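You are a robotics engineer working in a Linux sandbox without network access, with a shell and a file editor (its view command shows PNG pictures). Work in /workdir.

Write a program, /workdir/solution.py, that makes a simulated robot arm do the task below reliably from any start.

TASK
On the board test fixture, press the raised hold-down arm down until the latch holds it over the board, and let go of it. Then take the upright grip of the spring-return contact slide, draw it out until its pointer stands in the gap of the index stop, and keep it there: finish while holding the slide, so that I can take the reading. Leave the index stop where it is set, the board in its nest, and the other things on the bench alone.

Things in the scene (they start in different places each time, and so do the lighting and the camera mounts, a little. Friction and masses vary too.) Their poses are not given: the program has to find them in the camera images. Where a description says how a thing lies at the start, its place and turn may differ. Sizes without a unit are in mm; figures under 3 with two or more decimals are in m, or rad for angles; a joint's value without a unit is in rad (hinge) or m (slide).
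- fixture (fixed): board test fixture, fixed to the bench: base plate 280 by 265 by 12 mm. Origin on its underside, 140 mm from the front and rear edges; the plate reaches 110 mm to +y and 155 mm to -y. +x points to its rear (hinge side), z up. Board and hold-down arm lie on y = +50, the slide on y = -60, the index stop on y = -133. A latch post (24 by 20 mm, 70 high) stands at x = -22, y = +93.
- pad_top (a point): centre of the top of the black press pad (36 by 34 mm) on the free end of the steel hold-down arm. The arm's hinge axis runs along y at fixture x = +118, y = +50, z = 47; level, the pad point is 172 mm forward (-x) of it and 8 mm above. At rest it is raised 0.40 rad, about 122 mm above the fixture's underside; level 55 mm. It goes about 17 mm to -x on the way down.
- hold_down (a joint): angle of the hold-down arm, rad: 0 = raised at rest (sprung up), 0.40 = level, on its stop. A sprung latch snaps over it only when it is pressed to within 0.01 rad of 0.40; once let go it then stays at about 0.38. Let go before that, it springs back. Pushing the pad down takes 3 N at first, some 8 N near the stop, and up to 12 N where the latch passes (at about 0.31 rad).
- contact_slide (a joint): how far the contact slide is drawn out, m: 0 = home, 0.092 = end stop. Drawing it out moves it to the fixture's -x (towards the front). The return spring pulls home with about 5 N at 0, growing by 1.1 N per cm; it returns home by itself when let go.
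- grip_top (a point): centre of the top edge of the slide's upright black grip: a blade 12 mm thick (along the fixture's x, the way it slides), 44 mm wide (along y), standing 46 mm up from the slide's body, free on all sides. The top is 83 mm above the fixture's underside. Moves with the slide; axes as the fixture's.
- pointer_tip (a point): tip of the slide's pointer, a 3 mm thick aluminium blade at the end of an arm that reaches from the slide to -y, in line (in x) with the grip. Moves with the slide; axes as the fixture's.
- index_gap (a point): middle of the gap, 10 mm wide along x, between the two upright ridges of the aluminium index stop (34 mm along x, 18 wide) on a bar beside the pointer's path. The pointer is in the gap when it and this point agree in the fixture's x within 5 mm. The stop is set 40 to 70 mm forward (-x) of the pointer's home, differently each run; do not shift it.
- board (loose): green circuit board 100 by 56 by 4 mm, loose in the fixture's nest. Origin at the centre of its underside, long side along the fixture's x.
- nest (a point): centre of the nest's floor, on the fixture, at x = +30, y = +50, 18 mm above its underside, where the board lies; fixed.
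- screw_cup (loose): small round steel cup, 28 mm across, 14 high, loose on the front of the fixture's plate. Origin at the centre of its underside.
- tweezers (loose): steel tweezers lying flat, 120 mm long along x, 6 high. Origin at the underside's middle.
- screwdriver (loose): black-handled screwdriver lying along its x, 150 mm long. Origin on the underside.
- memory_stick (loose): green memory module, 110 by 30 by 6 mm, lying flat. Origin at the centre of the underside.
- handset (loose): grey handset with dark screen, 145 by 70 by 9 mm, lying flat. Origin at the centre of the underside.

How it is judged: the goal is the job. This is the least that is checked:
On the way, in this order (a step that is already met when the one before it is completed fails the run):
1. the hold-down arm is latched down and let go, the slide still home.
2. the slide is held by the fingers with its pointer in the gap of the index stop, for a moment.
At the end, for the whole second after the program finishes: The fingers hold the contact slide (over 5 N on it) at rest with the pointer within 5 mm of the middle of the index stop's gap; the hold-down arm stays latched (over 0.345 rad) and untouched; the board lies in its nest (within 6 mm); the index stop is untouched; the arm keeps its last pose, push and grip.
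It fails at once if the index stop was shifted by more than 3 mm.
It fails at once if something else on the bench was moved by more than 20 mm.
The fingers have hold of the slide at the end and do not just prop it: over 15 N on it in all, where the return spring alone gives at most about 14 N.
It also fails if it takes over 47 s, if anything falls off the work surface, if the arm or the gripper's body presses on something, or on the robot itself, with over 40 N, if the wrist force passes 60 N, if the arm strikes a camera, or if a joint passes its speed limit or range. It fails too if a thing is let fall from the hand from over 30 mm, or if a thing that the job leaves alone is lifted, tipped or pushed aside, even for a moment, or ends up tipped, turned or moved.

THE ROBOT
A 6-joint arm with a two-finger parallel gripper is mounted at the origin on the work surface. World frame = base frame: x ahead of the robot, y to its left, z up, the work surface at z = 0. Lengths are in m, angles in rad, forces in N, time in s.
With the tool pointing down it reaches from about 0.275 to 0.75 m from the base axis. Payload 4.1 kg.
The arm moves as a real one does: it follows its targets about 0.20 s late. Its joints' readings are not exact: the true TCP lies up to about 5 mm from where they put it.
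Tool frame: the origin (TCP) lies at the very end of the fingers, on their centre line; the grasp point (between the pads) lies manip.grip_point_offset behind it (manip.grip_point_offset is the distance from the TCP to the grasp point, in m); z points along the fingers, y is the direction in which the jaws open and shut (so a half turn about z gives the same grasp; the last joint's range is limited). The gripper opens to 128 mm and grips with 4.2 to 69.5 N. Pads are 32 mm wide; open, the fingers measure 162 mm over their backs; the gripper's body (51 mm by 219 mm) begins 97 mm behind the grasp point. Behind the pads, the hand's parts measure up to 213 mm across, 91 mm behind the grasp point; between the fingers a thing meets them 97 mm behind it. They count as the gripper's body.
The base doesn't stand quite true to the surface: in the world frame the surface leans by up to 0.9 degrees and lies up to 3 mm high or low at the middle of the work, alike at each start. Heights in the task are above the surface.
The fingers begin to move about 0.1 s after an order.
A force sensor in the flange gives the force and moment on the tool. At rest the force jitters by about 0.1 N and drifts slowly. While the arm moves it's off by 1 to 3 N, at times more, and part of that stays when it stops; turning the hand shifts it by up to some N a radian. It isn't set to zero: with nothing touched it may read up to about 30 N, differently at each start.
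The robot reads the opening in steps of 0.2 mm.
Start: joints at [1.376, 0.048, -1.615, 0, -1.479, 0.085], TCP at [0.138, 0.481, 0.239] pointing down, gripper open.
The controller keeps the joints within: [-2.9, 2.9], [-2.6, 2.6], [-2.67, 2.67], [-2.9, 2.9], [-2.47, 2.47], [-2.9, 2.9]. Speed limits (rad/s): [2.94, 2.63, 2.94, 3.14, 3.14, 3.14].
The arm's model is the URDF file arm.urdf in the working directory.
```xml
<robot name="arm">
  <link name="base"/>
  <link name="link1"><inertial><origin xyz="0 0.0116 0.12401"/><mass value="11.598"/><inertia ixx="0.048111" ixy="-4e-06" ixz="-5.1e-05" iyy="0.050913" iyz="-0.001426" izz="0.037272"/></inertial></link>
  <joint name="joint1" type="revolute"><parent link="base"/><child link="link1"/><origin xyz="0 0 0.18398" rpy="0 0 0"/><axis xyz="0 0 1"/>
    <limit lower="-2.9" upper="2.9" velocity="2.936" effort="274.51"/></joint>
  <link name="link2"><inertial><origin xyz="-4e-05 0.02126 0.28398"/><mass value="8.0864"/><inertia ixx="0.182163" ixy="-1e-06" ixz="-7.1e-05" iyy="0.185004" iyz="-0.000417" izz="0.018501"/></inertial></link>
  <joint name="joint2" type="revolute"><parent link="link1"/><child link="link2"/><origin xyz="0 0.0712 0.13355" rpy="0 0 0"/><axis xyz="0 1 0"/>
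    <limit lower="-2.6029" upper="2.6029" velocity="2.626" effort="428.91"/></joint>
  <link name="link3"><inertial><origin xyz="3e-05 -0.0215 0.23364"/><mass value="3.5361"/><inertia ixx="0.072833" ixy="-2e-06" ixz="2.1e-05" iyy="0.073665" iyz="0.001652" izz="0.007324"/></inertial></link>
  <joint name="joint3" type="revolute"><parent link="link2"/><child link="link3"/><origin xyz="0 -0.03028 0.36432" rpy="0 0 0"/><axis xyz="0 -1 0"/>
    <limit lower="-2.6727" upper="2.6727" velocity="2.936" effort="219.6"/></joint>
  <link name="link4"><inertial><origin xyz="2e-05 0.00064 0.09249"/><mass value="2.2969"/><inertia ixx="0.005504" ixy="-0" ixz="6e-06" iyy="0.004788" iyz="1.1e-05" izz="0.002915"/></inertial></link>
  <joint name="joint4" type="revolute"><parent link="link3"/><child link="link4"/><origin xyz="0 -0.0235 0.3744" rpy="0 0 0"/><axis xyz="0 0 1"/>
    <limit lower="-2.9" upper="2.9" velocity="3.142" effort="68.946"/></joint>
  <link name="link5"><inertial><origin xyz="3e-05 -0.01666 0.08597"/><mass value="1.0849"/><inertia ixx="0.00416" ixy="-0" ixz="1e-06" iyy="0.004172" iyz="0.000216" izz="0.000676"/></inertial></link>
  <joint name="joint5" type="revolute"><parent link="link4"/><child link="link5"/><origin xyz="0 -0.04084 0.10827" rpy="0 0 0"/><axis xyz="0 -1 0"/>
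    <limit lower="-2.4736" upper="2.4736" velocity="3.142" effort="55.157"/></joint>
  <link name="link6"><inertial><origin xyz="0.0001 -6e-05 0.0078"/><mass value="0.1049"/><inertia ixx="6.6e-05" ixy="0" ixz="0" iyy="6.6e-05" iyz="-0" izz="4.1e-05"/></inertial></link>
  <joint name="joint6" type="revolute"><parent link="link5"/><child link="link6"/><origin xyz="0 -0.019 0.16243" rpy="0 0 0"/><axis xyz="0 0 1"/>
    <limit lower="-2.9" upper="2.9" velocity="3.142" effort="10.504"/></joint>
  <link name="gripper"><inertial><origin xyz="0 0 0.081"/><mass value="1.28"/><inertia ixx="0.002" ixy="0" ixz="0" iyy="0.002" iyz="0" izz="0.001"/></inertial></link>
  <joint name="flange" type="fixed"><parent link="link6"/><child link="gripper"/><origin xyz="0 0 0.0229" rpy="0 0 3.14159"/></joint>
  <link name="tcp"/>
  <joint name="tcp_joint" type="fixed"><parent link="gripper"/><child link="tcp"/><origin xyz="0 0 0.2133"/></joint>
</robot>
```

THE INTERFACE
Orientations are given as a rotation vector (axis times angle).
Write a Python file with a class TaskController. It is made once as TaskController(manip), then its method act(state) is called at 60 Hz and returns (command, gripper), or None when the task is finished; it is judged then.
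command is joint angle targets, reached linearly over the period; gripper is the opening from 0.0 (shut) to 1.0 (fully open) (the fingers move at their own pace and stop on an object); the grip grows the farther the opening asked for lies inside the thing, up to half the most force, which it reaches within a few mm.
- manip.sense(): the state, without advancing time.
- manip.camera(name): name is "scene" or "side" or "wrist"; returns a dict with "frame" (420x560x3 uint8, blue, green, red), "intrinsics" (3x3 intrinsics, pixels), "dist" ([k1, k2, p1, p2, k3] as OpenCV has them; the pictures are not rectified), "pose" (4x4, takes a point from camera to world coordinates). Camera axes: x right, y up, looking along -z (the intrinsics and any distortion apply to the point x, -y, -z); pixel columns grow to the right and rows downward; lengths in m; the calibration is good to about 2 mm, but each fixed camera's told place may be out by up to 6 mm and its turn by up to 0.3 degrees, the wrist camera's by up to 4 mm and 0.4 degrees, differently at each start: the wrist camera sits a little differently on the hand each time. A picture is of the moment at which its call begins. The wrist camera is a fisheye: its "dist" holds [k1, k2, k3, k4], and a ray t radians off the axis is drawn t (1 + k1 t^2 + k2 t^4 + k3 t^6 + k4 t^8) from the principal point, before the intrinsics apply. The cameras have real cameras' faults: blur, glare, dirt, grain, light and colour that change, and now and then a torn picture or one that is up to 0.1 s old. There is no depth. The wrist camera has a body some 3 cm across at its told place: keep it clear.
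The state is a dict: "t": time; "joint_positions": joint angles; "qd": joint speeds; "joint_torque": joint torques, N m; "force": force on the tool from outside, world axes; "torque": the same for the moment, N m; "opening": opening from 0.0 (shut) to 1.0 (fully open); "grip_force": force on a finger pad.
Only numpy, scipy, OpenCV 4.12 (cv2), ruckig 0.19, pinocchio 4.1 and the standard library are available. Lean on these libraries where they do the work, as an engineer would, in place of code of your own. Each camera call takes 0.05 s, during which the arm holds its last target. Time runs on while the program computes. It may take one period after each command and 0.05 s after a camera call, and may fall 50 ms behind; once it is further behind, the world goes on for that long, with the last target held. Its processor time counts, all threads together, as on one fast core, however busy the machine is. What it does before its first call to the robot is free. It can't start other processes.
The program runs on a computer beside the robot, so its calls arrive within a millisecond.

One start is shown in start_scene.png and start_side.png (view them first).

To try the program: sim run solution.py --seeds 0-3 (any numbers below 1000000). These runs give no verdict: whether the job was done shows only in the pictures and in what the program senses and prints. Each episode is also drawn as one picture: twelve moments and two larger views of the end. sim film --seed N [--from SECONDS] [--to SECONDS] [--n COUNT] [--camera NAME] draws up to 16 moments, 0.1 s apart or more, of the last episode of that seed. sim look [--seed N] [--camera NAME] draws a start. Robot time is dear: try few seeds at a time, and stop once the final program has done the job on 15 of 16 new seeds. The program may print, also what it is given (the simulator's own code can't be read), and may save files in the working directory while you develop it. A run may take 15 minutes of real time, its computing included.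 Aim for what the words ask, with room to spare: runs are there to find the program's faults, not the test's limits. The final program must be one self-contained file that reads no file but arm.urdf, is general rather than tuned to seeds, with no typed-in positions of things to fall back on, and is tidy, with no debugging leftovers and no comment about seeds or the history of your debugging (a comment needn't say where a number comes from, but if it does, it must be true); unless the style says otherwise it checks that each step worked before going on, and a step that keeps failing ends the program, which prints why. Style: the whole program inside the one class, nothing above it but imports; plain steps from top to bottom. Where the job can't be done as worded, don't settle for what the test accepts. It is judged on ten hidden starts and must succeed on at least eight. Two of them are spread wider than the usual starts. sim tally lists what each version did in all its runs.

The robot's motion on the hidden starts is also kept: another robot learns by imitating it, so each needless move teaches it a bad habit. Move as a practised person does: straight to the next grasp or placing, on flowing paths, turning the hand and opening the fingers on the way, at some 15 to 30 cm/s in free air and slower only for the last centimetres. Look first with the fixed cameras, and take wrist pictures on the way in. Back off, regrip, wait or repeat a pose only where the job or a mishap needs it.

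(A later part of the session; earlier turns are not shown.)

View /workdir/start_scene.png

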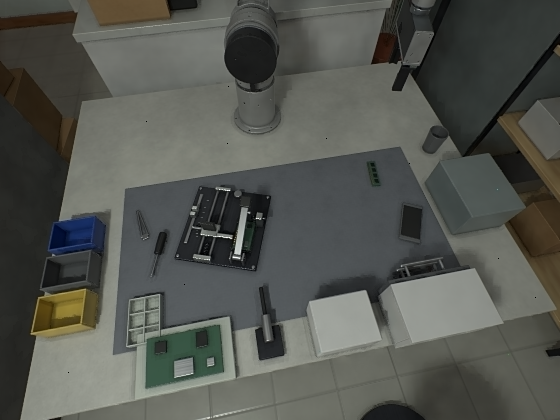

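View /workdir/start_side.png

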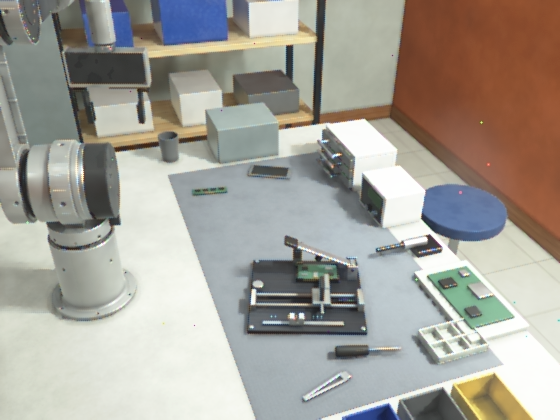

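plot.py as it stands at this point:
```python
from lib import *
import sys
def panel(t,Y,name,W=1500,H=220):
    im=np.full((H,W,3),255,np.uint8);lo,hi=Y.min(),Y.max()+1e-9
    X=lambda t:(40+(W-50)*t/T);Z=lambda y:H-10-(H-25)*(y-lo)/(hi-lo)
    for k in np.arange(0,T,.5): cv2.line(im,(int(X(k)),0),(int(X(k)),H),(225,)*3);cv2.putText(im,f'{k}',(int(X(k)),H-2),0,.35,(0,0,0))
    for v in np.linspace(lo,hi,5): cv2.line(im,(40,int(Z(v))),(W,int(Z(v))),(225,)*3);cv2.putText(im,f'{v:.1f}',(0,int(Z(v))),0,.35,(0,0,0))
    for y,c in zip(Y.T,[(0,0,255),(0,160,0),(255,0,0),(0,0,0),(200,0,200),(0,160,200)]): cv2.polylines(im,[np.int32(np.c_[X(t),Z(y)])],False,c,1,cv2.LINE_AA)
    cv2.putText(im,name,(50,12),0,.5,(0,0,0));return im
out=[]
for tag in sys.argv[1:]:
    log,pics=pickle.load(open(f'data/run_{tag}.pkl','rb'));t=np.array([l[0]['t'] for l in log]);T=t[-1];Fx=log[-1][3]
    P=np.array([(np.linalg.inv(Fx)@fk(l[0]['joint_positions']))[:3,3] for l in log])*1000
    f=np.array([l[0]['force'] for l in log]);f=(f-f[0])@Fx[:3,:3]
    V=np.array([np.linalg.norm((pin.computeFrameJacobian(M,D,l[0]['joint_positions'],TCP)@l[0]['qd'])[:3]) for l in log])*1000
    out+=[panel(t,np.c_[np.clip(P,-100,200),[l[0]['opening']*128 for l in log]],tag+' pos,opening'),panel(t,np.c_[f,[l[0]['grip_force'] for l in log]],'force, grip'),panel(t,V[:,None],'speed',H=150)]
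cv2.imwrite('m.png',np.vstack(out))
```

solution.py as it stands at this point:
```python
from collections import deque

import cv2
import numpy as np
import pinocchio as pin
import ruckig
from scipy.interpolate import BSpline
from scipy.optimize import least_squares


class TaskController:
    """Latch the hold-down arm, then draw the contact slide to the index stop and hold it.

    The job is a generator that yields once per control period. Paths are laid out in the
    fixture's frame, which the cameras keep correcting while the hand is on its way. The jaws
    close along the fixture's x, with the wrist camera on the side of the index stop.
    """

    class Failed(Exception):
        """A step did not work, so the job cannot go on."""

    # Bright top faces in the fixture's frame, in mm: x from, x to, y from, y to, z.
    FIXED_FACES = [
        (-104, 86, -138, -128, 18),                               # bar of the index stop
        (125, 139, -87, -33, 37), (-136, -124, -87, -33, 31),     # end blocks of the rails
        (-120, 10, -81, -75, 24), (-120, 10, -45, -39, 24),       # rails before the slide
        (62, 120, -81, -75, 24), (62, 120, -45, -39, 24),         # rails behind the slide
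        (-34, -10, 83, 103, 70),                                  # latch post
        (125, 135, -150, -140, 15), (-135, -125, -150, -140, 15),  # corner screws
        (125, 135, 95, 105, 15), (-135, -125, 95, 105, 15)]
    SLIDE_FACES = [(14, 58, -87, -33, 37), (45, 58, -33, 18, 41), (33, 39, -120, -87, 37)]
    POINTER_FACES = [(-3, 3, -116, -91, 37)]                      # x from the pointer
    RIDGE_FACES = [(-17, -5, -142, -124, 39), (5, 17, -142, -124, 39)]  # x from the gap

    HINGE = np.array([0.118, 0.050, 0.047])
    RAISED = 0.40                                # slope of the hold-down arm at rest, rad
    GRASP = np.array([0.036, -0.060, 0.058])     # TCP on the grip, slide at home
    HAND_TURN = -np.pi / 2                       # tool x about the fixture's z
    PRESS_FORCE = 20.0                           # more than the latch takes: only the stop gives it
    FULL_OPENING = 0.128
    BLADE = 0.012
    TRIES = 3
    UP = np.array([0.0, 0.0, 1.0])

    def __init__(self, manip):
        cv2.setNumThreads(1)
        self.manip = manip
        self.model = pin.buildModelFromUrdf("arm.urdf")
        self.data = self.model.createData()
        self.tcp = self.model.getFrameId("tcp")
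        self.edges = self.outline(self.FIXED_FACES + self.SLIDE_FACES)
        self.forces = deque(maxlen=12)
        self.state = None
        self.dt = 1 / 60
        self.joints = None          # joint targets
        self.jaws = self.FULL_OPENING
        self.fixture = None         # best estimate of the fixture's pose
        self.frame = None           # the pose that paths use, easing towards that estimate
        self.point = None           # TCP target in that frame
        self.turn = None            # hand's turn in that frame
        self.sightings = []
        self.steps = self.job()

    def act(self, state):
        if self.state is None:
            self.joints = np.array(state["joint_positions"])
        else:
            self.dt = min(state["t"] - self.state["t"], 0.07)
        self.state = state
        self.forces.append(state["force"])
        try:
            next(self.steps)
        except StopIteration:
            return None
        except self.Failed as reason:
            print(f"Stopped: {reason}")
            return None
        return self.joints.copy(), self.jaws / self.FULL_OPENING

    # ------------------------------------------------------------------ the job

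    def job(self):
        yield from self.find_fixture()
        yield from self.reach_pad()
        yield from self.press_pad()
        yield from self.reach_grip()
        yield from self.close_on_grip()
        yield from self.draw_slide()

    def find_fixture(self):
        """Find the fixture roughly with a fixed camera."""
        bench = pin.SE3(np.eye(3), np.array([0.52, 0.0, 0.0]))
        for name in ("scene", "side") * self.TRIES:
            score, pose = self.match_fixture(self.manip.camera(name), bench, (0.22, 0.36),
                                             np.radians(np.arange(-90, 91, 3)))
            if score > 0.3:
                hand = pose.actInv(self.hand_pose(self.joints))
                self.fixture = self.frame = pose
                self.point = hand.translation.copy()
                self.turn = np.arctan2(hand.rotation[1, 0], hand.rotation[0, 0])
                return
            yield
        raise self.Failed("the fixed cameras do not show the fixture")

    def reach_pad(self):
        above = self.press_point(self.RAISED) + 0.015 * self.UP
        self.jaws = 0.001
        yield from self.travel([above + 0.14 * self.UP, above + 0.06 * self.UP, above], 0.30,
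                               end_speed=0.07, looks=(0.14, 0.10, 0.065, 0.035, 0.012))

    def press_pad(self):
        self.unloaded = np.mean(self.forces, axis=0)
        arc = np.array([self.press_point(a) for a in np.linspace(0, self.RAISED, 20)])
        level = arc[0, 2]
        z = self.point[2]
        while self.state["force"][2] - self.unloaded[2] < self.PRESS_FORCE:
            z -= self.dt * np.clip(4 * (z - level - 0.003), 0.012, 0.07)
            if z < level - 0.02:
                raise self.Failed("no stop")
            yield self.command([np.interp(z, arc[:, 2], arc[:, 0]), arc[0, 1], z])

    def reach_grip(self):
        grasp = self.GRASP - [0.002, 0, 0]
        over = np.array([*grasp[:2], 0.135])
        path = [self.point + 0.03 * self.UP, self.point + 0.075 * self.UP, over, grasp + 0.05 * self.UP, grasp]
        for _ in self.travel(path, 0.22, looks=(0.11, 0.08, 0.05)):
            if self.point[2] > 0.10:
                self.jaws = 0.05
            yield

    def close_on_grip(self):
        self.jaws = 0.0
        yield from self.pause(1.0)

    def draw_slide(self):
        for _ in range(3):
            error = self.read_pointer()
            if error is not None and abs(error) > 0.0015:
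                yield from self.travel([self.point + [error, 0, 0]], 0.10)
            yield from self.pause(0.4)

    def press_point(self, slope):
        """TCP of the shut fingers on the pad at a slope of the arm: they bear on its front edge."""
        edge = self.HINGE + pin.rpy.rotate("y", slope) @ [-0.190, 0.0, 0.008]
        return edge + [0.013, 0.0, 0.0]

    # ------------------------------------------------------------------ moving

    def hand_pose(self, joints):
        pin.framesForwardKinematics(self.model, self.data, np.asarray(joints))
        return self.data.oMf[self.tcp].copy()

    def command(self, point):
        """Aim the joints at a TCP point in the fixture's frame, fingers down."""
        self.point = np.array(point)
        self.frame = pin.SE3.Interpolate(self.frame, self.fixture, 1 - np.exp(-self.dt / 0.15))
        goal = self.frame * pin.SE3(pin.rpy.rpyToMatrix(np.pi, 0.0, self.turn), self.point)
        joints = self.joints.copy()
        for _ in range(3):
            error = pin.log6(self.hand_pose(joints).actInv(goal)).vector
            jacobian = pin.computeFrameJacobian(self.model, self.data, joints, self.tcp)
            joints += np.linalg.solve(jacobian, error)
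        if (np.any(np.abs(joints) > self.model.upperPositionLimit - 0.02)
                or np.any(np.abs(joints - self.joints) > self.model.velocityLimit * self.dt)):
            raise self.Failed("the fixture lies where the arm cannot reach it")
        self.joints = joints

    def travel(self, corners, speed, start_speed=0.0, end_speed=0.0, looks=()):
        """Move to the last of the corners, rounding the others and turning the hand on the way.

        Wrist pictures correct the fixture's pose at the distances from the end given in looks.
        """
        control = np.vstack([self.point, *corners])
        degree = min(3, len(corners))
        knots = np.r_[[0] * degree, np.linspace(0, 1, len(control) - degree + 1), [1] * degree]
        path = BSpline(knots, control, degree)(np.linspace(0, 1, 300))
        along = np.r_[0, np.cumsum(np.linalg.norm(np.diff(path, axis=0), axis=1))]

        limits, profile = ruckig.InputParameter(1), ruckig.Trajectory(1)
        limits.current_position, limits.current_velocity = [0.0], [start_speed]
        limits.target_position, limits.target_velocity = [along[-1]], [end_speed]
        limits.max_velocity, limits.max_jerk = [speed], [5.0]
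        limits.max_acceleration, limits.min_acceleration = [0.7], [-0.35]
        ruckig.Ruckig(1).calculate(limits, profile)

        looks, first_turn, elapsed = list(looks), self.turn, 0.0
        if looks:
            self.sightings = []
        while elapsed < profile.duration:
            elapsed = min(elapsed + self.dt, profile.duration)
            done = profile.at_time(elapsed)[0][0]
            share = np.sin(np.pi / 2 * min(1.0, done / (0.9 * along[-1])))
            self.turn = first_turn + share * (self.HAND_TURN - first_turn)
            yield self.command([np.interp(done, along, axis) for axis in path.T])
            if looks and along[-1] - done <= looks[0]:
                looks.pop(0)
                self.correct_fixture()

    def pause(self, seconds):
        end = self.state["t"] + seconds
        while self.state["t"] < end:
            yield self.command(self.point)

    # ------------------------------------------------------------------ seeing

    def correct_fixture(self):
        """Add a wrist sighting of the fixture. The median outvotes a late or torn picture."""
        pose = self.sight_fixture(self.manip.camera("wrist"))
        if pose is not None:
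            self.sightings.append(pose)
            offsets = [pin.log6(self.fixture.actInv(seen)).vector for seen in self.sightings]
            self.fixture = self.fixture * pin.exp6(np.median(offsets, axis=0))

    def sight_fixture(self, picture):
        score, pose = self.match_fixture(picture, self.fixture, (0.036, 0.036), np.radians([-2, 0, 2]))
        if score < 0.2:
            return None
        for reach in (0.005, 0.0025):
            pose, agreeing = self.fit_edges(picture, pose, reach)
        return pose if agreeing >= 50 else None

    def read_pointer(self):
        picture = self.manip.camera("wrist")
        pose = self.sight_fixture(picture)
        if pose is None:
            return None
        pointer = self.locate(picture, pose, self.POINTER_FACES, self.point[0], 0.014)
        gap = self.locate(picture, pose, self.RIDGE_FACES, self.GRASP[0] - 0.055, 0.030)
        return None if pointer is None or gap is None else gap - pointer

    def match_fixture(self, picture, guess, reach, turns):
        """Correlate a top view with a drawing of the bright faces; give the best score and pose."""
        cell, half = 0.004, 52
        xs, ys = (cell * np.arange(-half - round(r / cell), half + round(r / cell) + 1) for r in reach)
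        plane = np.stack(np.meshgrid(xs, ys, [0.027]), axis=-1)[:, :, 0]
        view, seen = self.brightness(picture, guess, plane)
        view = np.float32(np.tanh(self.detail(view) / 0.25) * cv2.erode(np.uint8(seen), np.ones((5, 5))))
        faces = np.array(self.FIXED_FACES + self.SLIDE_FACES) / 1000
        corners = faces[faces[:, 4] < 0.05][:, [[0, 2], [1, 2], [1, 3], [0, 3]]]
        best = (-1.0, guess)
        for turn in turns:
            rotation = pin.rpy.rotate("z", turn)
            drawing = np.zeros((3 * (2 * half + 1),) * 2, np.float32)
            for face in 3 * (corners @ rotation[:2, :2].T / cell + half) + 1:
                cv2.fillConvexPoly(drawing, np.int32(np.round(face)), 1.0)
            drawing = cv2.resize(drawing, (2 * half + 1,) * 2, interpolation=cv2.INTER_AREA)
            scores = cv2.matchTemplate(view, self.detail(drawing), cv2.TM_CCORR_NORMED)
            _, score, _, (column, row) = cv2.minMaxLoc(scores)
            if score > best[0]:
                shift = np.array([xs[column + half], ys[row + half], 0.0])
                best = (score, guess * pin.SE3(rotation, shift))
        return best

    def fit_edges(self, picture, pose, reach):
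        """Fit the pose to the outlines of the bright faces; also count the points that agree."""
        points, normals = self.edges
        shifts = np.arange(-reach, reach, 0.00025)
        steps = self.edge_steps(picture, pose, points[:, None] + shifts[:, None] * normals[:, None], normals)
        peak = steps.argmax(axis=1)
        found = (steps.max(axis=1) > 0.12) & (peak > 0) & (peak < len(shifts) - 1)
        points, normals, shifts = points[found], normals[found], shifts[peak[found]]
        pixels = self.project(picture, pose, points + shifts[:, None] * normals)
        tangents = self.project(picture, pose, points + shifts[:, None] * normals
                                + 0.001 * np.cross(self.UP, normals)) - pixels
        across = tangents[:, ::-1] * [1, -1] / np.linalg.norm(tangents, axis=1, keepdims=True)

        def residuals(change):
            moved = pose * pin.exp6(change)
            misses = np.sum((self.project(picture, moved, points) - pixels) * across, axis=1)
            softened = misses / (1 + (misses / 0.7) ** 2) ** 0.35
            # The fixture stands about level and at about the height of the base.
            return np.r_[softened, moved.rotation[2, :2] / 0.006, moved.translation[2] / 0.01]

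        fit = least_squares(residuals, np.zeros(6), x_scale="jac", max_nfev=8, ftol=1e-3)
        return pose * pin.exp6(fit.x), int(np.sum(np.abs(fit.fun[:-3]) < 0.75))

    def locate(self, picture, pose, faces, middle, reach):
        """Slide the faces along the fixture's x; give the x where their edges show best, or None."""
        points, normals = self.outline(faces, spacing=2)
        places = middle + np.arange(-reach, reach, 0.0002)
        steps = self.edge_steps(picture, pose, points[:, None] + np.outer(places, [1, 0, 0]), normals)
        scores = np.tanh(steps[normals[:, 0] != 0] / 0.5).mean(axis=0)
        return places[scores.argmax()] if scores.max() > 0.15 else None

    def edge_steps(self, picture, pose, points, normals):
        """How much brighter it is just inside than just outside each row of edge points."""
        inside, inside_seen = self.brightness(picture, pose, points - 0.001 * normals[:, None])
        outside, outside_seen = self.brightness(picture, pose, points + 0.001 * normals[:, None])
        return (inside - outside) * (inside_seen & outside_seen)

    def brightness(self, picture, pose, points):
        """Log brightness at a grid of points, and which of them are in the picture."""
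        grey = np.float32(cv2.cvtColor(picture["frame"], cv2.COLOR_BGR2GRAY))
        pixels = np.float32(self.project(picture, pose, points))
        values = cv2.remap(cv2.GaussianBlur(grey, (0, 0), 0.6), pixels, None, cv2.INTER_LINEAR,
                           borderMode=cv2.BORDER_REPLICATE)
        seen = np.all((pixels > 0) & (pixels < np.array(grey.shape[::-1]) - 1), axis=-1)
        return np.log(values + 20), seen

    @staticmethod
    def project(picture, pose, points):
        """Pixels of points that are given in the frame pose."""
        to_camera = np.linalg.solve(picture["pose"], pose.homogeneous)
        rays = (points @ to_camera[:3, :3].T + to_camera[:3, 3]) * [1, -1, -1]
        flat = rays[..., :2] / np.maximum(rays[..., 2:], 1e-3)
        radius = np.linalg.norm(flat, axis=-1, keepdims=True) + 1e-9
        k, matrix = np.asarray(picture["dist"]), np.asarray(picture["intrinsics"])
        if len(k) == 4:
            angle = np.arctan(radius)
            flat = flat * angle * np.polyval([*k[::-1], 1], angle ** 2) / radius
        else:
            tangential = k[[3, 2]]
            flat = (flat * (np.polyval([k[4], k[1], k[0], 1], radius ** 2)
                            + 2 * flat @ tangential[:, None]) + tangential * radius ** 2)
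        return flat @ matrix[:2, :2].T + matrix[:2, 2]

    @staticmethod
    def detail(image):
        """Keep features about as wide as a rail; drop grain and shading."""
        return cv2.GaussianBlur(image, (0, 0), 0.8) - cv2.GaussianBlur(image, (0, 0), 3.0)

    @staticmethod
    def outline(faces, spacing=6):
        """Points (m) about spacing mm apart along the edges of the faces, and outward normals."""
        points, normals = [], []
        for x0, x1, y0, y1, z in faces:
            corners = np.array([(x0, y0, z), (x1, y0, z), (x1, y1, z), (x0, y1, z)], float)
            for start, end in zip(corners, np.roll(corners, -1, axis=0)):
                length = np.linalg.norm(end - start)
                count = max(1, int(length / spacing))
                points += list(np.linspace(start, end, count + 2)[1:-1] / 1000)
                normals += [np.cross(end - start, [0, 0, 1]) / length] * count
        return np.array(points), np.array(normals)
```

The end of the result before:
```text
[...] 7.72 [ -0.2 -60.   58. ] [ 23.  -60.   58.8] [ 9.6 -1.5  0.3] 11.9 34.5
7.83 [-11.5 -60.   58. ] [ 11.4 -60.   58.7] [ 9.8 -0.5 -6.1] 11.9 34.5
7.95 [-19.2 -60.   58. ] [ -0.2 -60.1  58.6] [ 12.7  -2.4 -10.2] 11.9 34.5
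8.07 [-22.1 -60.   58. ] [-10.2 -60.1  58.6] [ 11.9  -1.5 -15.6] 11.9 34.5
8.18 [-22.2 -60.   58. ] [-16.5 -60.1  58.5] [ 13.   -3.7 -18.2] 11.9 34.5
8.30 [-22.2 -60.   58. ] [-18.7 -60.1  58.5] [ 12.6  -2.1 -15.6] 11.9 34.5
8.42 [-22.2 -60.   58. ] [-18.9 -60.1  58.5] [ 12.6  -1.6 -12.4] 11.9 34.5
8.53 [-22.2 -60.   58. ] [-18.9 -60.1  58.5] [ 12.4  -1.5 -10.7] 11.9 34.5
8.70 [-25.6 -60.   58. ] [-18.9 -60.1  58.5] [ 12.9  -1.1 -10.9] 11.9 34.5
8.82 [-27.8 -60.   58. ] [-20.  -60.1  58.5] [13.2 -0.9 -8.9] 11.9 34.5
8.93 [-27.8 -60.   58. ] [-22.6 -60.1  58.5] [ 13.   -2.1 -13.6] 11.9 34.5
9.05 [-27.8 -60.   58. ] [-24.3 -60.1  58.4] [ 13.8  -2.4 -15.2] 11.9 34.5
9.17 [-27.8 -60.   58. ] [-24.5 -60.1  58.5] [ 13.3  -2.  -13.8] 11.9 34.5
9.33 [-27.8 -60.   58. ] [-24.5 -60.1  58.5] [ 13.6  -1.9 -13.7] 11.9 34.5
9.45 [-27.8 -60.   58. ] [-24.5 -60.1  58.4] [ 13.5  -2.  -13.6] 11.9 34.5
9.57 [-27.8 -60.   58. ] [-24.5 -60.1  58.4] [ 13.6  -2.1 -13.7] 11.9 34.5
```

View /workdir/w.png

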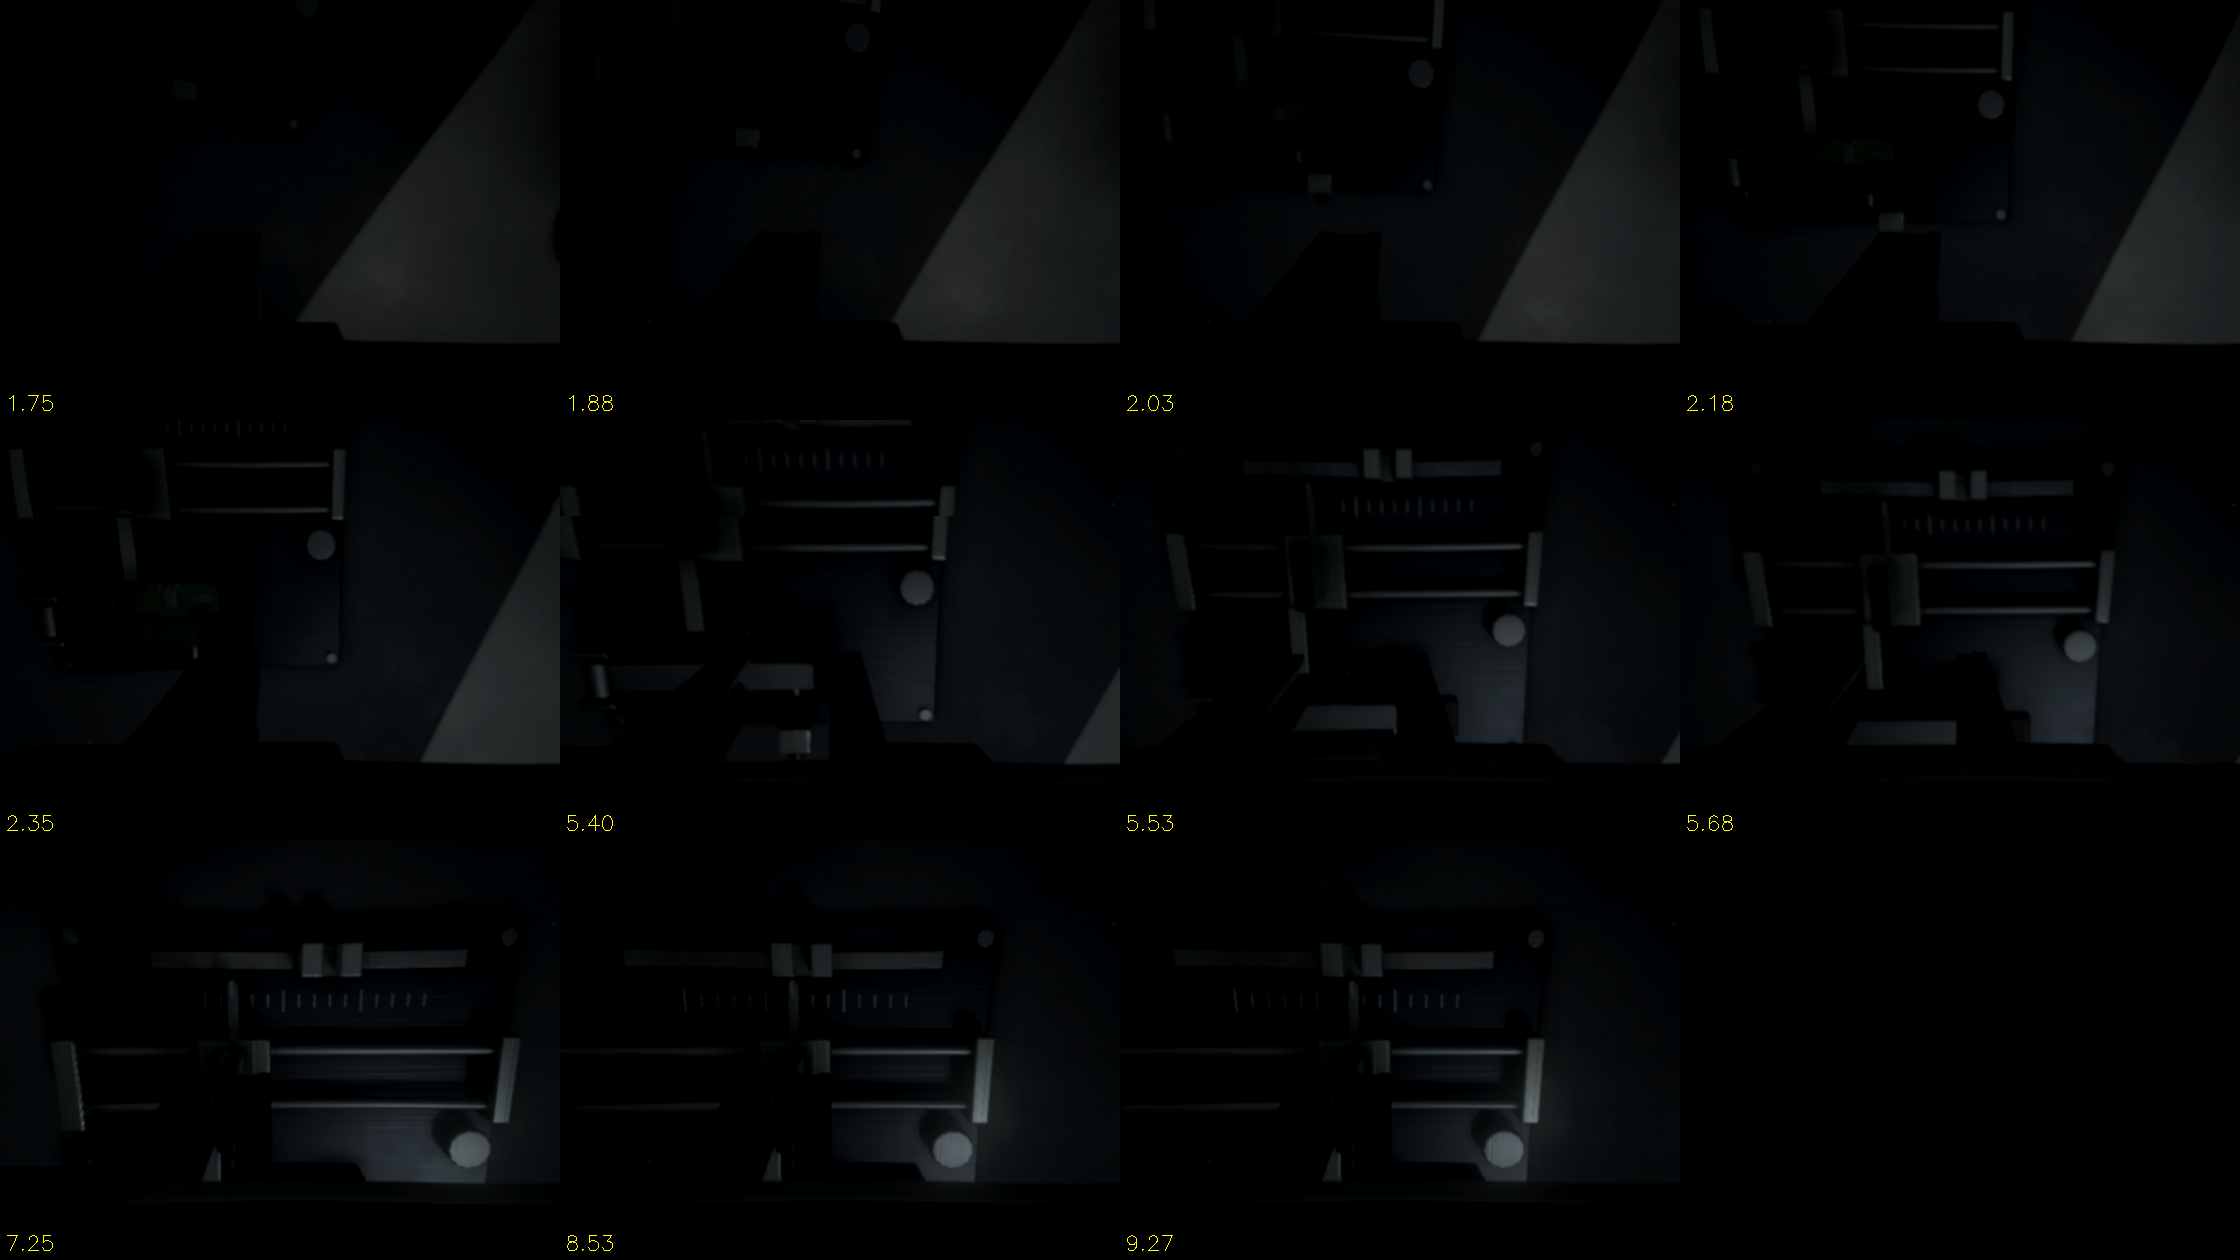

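```bash
cd /workdir; cat > edit.py <<'E'
s=open('solution.py').read()
a=s.index("    def job(self):");b=s.index("    def press_point(")
s=s[:a]+'''    def job(self):
        yield from self.find_fixture()

        for _ in range(self.TRIES):
            yield from self.reach_pad()
            unloaded = self.upward_force(samples=12)
            yield from self.press_pad(unloaded)
            if (yield from self.leave_pad_for_grip(unloaded)):
                break
        else:
            raise self.Failed("the latch does not hold the hold-down arm")

        for attempt in range(self.TRIES):
            if attempt:
                yield from self.reach_grip_again()
            if (yield from self.close_on_grip()):
                break
        else:
            raise self.Failed("the fingers do not get hold of the slide's grip")

        miss = yield from self.measure_miss()
        for _ in range(1 + self.TRIES):
            yield from self.draw_slide(miss)
            if not self.holding():
                raise self.Failed("the grip slipped out of the fingers")
            miss = yield from self.measure_miss()
            if abs(miss) < self.POINTER_TOLERANCE:
                print(f"Holding the slide, pointer {1000 * abs(miss):.1f} mm from the middle of the gap.")
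                return
        raise self.Failed(f"the pointer stays {1000 * abs(miss):.1f} mm from the middle of the gap")

    def find_fixture(self):
        """Search the bench in front of the robot for the fixture, with a fixed camera."""
        bench = pin.SE3(np.eye(3), np.array([0.52, 0.0, 0.0]))
        for name in ("scene", "scene", "side") * self.TRIES:
            score, pose = self.match_faces(self.take_picture(name), self.ALL_FACES, bench,
                                           (0.25, 0.40), np.radians(np.arange(-90, 91, 3)))
            if score > 0.3:
                hand = pose.actInv(self.hand_pose(self.joints))
                self.fixture = self.frame = pose
                self.point = hand.translation.copy()
                self.turn = np.arctan2(hand.rotation[1, 0], hand.rotation[0, 0])
                return
            yield
        raise self.Failed("the fixed cameras do not show the fixture")

    def reach_pad(self):
        """Swing over to the raised pad, shutting the fingers and looking on the way down."""
        above = self.press_point(self.RAISED) + 0.015 * self.UP
        corners = [above + 0.14 * self.UP, above + 0.07 * self.UP, above]
        self.jaws = 0.001
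        yield from self.travel(corners, 0.29, end_speed=self.PRESS_SPEED,
                               looks=(0.075, 0.045, 0.025, 0.010))
        yield from self.confirm_fixture()

    def press_pad(self, unloaded):
        """Follow the pad's arc, slowing towards the end, until the arm is felt on its stop."""
        arc = np.array([self.press_point(slope) for slope in np.linspace(0, self.RAISED, 20)])
        level, z = arc[0, 2], self.point[2]
        while z > level - 0.02:
            past_latch = self.hand_point()[2] < level + 0.010
            if self.upward_force() - unloaded > (self.STOP_FORCE if past_latch else self.JAM_FORCE):
                return
            z -= self.dt * np.clip(5 * (z - level - 0.003), 0.014, self.PRESS_SPEED)
            yield self.command([np.interp(z, arc[:, 2], arc[:, 0]), arc[0, 1], z])
        raise self.Failed("the fingers met no stop where the pad should be")

    def leave_pad_for_grip(self, unloaded):
        """Hop from the pad to the grip. If the pad follows the fingers up, stop and give False."""
        pressed = self.hand_point()[2]
        corners = [self.point + 0.035 * self.UP, self.point + 0.07 * self.UP,
                   self.GRASP + 0.07 * self.UP, self.GRASP + 0.045 * self.UP, self.GRASP]
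        pushes, latched = [], False
        for _ in self.travel(corners, 0.22, looks=(0.11, 0.08, 0.05)):
            lift = self.hand_point()[2] - pressed
            if not latched and lift > 0.008:
                pushes.append(self.upward_force(samples=1) - unloaded)
            if not latched and lift > 0.028:
                if np.median(pushes) > self.FOLLOW_FORCE:
                    return False
                latched, self.jaws = True, self.READY_OPENING
            yield
        return True

    def reach_grip_again(self):
        """Let go, rise clear of the grip, look again and come back down."""
        self.jaws = self.READY_OPENING
        yield from self.settle()
        yield from self.travel([self.GRASP + 0.05 * self.UP], 0.15, looks=(0.02, 0.005))
        yield from self.confirm_fixture()
        yield from self.travel([self.GRASP], 0.10)

    def close_on_grip(self):
        """Shut the jaws, gently where they meet the blade; give whether they hold it."""
        deadline = self.state["t"] + 1.5
        while self.state["t"] < deadline:
            pace = 0.15 if self.jaws > self.BLADE + 0.012 else 0.06
            self.jaws = max(0.0, self.jaws - pace * self.dt)
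            yield self.command(self.point)
            if self.jaws == 0.0 and self.holding():
                return True
        return False

    def draw_slide(self, miss):
        """Move the slide by miss along its rails, allowing for the arm's give under the spring."""
        if abs(miss) < 0.01:
            goal = self.point[0] + miss      # a trim: the target already includes the give
        else:
            goal = self.hand_point()[0] + miss - self.ARM_GIVE
        if not 0.0 < self.GRASP[0] - goal < self.SLIDE_TRAVEL:
            raise self.Failed("the gap seems to lie outside the slide's travel")
        yield from self.travel([[goal, *self.point[1:]]], 0.12)
        yield from self.settle()

'''+s[b:]
def rep(x,y):
    global s
    assert s.count(x)==1,x
    s=s.replace(x,y)
rep('''    POINTER_FACES =''','''    ALL_FACES = FIXED_FACES + SLIDE_FACES                         # with the slide at home
    POINTER_FACES =''')
a=s.index("    HINGE =");b=s.index("    def __init__")
s=s[:a]+'''    HINGE = np.array([0.118, 0.050, 0.047])
    RAISED = 0.40               # slope of the hold-down arm at rest
    # TCP on the grip: a little forward of it, so that shutting cannot jam the slide against home.
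    GRASP = np.array([0.032, -0.060, 0.058])
    GAP_MIDWAY = -0.019         # x of the middle of the index stop's range of settings
    SLIDE_TRAVEL = 0.092
    BLADE = 0.012               # thickness of the grip
    HAND_TURN = -np.pi / 2      # tool x about the fixture's z
    FULL_OPENING = 0.128
    READY_OPENING = 0.048
    PRESS_SPEED = 0.08
    STOP_FORCE = 17.0           # past the latch, only the stop pushes back this hard
    JAM_FORCE = 26.0            # before the latch, this much means something is in the way
    FOLLOW_FORCE = 2.5          # an unlatched arm keeps pushing on the rising fingers
    ARM_GIVE = 0.0035           # how far the return spring holds the hand back from its target
    POINTER_TOLERANCE = 0.002
    TRIES = 3
    UP = np.array([0.0, 0.0, 1.0])

'''+s[b:]
rep("        self.edges = self.outline(self.FIXED_FACES + self.SLIDE_FACES)\n","")
rep("        self.sightings = []\n        self.steps","        self.sightings = []         # the fixture's poses in the wrist pictures of this approach\n        self.steps")
rep('''    # ------------------------------------------------------------------ moving

''','''    # ------------------------------------------------------------------ feeling and moving

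    def upward_force(self, samples=2):
        return np.mean([force[2] for force in self.forces][-samples:])

    def holding(self):
        width = self.state["opening"] * self.FULL_OPENING
        return abs(width - self.BLADE) < 0.003 and self.state["grip_force"] > 20

    def hand_point(self):
        """The measured TCP in the fixture's frame."""
        return self.frame.actInv(self.hand_pose(self.state["joint_positions"]).translation)

''')
rep("speed, start_speed=0.0, end_speed","speed, end_speed")
rep("[0.0], [start_speed]","[0.0], [0.0]")
a=s.index("    def pause(");b=s.index("        cell, half =")
s=s[:a]+'''    def settle(self):
        """Let the lagging arm catch up with its target and come to rest."""
        start = self.state["t"]
        while self.state["t"] < start + 0.8:
            yield self.command(self.point)
            if self.state["t"] > start + 0.2 and np.abs(self.state["qd"]).max() < 0.01:
                return

    # ------------------------------------------------------------------ seeing

    def take_picture(self, name):
        """A camera's picture, with its log brightness, in which the exposure hardly matters."""
        picture = self.manip.camera(name)
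        grey = cv2.GaussianBlur(cv2.cvtColor(np.float32(picture["frame"]), cv2.COLOR_BGR2GRAY), (0, 0), 0.6)
        return {**picture, "brightness": np.log(grey + 0.2 * grey.mean() + 2)}

    def correct_fixture(self):
        """Add a wrist sighting of the fixture. The median outvotes a late or torn picture."""
        pose = self.sight_fixture(self.take_picture("wrist"), self.ALL_FACES)
        if pose is not None:
            self.sightings.append(pose)
            offsets = [pin.log6(self.fixture.actInv(seen)).vector for seen in self.sightings]
            self.fixture = self.fixture * pin.exp6(np.median(offsets, axis=0))

    def confirm_fixture(self):
        """Go on at once if the fixture was sighted twice on the way; else stay and look."""
        for _ in range(3 * self.TRIES):
            if len(self.sightings) >= 2:
                return
            self.correct_fixture()
            yield self.command(self.point)
        raise self.Failed("the wrist camera does not show the fixture where it was expected")

    def sight_fixture(self, picture, faces):
        """The fixture's pose in a wrist picture, or None."""
        score, pose = self.match_faces(picture, faces, self.fixture, (0.028, 0.028), np.radians([-2, 0, 2]))
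        if score < 0.2:
            return None
        for reach in (0.005, 0.0025):
            pose, agreeing = self.fit_edges(picture, faces, pose, reach)
        return pose if agreeing >= 50 else None

    def measure_miss(self):
        """The gap's x less the pointer's, from two wrist pictures that agree."""
        readings = []
        for _ in range(4 * self.TRIES):
            reading = self.read_pointer(self.take_picture("wrist"))
            yield self.command(self.point)
            if reading is not None:
                for earlier in readings:
                    if abs(reading - earlier) < 0.001:
                        return (reading + earlier) / 2
                readings.append(reading)
        raise self.Failed("the wrist camera does not show the pointer and the index stop")

    def read_pointer(self, picture):
        """The gap's x less the pointer's in one picture, or None."""
        pointer = self.locate(picture, self.POINTER_FACES, self.hand_point()[0], 0.010)
        gap = self.locate(picture, self.RIDGE_FACES, self.GAP_MIDWAY, 0.032)
        return None if pointer is None or gap is None else gap - pointer

    def match_faces(self, picture, faces, guess, reach, turns):
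        """Correlate a top view with a drawing of the bright faces; give the best score and pose."""
'''+s[b:]
rep('''    def locate(self, picture, pose, faces''','''    def locate(self, picture, faces''')
rep('''        steps = self.edge_steps(picture, pose, points[:, None] + np.outer(places, [1, 0, 0]), normals)''','''        rows = points[:, None] + np.outer(places, [1, 0, 0])
        steps = self.edge_steps(picture, self.fixture, rows, normals)''')
a=s.index("        grey = np.float32(cv2.cvt");b=s.index("    @staticmethod\n    def project")
s=s[:a]+'''        image = picture["brightness"]
        pixels = np.float32(self.project(picture, pose, points))
        seen = np.all((pixels > 0) & (pixels < np.array(image.shape[::-1]) - 1), axis=-1)
        return cv2.remap(image, pixels, None, cv2.INTER_LINEAR, borderMode=cv2.BORDER_REPLICATE), seen

'''+s[b:]
# the pose is only ever fitted with the slide at home, so one list of faces will do
rep("self.take_picture(name), self.ALL_FACES, bench,\n                                           (0.25, 0.40), ","self.take_picture(name), bench, (0.25, 0.40),\n                                           ")
rep('self.take_picture("wrist"), self.ALL_FACES','self.take_picture("wrist")')
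rep("sight_fixture(self, picture, faces)","sight_fixture(self, picture)")
rep("match_faces(picture, faces, ","match_faces(picture, ");rep("fit_edges(picture, faces, ","fit_edges(picture, ");rep("picture, faces, guess","picture, guess")
rep("np.array(self.FIXED_FACES + self.SLIDE_FACES)","np.array(self.FACES)")
rep("        self.forces = deque","        self.edges = self.outline(self.FACES)\n        self.forces = deque")
a=s.index("    FIXED_FACES = [");b=s.index("    HINGE =")
s=s[:a]+'''    FACES = [
        (-104, 86, -138, -128, 18),                                     # bar of the index stop
        (125, 139, -87, -33, 37), (-136, -124, -87, -33, 31),           # end blocks of the rails
        (-120, 10, -81, -75, 24), (-120, 10, -45, -39, 24),             # rails before the slide
        (62, 120, -81, -75, 24), (62, 120, -45, -39, 24),               # rails behind the slide
        (14, 58, -87, -33, 37),                                         # slide's body, at home
        (45, 58, -33, 18, 41), (33, 39, -120, -87, 37),                 # its contact and pointer arms
        (-34, -10, 83, 103, 70),                                        # latch post
        (125, 135, -150, -140, 15), (-135, -125, -150, -140, 15),       # corner screws
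        (125, 135, 95, 105, 15), (-135, -125, 95, 105, 15)]
    POINTER_FACES = [(-3, 3, -116, -91, 37)]                            # x from the pointer
    RIDGE_FACES = [(-17, -5, -142, -124, 39), (5, 17, -142, -124, 39)]  # x from the gap

'''+s[b:]
open('solution.py','w').write(s)
E
python3 edit.py
cat > short.py <<'E'

_B2=TaskController
class TaskController(_B2):
    first=True
    def press_pad(s,u):
        if s.first:
            s.first=False
            for _ in super().press_pad(u):
                if s.point[2]<0.063: break
                yield
            yield from s.settle()
        else: yield from super().press_pad(u)
    f2=True
    def close_on_grip(s):
        r=yield from super().close_on_grip()
        if s.f2: s.f2=False;return False
        return r
E
cat solution.py hook.py > dev.py; cat dev.py short.py > dev_fault.py; (sim run dev.py --seeds 1; sim run dev_fault.py --seeds 2) | tee out.txt; python3 plot.py $(awk '/tag/{print $2}' out.txt)
```

View /workdir/m.png

```text
seed 1: ran (9.2 s)
  peaks (forces smoothed over 0.04 s; joint_speed as a share of its limit): {'wrist_N': 34.5, 'joint_speed': 0.46}
  printed:
    2.05 sight [576.2, 85.2, 2.9, -0.0, 0.1, 20.9] at [-49.  69. 210.]
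    2.18 sight [575.3, 85.4, 3.0, 0.1, -0.1, 21.2] at [-43.  55. 187.]
    2.30 sight [575.6, 85.4, 2.8, 0.0, -0.2, 21.2] at [-41.  51. 168.]
    2.42 sight [574.9, 85.3, 2.7, -0.1, -0.3, 21.5] at [-41.  50. 153.]
    5.18 sight [574.7, 84.9, 4.8, -0.2, -0.2, 21.5] at [ -5. -15. 124.]
    5.33 sight [574.0, 84.6, 3.9, -0.4, -0.4, 21.6] at [ 16. -40. 121.]
    5.47 sight [573.4, 84.3, 4.5, -0.4, -0.5, 21.7] at [ 30. -57. 107.]
       pointer -55.2
       pointer -55.2
       pointer -0.0
       pointer -0.0
    Holding the slide, pointer 0.0 mm from the middle of the gap.
    tag 20197
seed 1 drawn, picture: /workdir/pics/film_10_1.png
1 run
seed 2: ran (11.35 s)
  peaks (forces smoothed over 0.04 s; joint_speed as a share of its limit): {'wrist_N': 14.28, 'joint_speed': 0.53}
  printed:
    2.38 sight [580.4, -52.8, 0.8, -0.2, -0.4, -20.2] at [-62.  61. 210.]
    2.53 sight [580.4, -52.5, 0.6, -0.2, -0.2, -20.2] at [-46.  52. 185.]
    2.65 sight [580.3, -52.5, 0.2, -0.0, -0.3, -20.1] at [-42.  50. 167.]
    2.77 sight [579.7, -51.9, 1.2, 0.1, -0.2, -20.1] at [-41.  50. 152.]
    5.12 sight [579.6, -52.4, 3.0, -0.2, -0.2, -20.1] at [ -4. -16. 128.]
    5.25 sight [582.1, -53.5, 2.7, 0.0, 0.2, -20.2] at [ 14. -39. 124.]
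    5.40 sight [583.3, -56.2, -1.9, 0.2, -0.0, -20.0] at [ 30. -57. 106.]
    7.13 sight [579.7, -52.6, 1.8, 0.1, -0.5, -19.9] at [ 32. -60.  89.]
    7.30 sight [579.7, -52.5, 1.9, 0.1, -0.5, -19.9] at [ 32. -60. 103.]
       pointer -41.6
       pointer -41.6
       pointer 0.6
       pointer 0.6
    Holding the slide, pointer 0.6 mm from the middle of the gap.
    tag 26702
seed 2 drawn, picture: /workdir/pics/film_11_2.png
1 run
```

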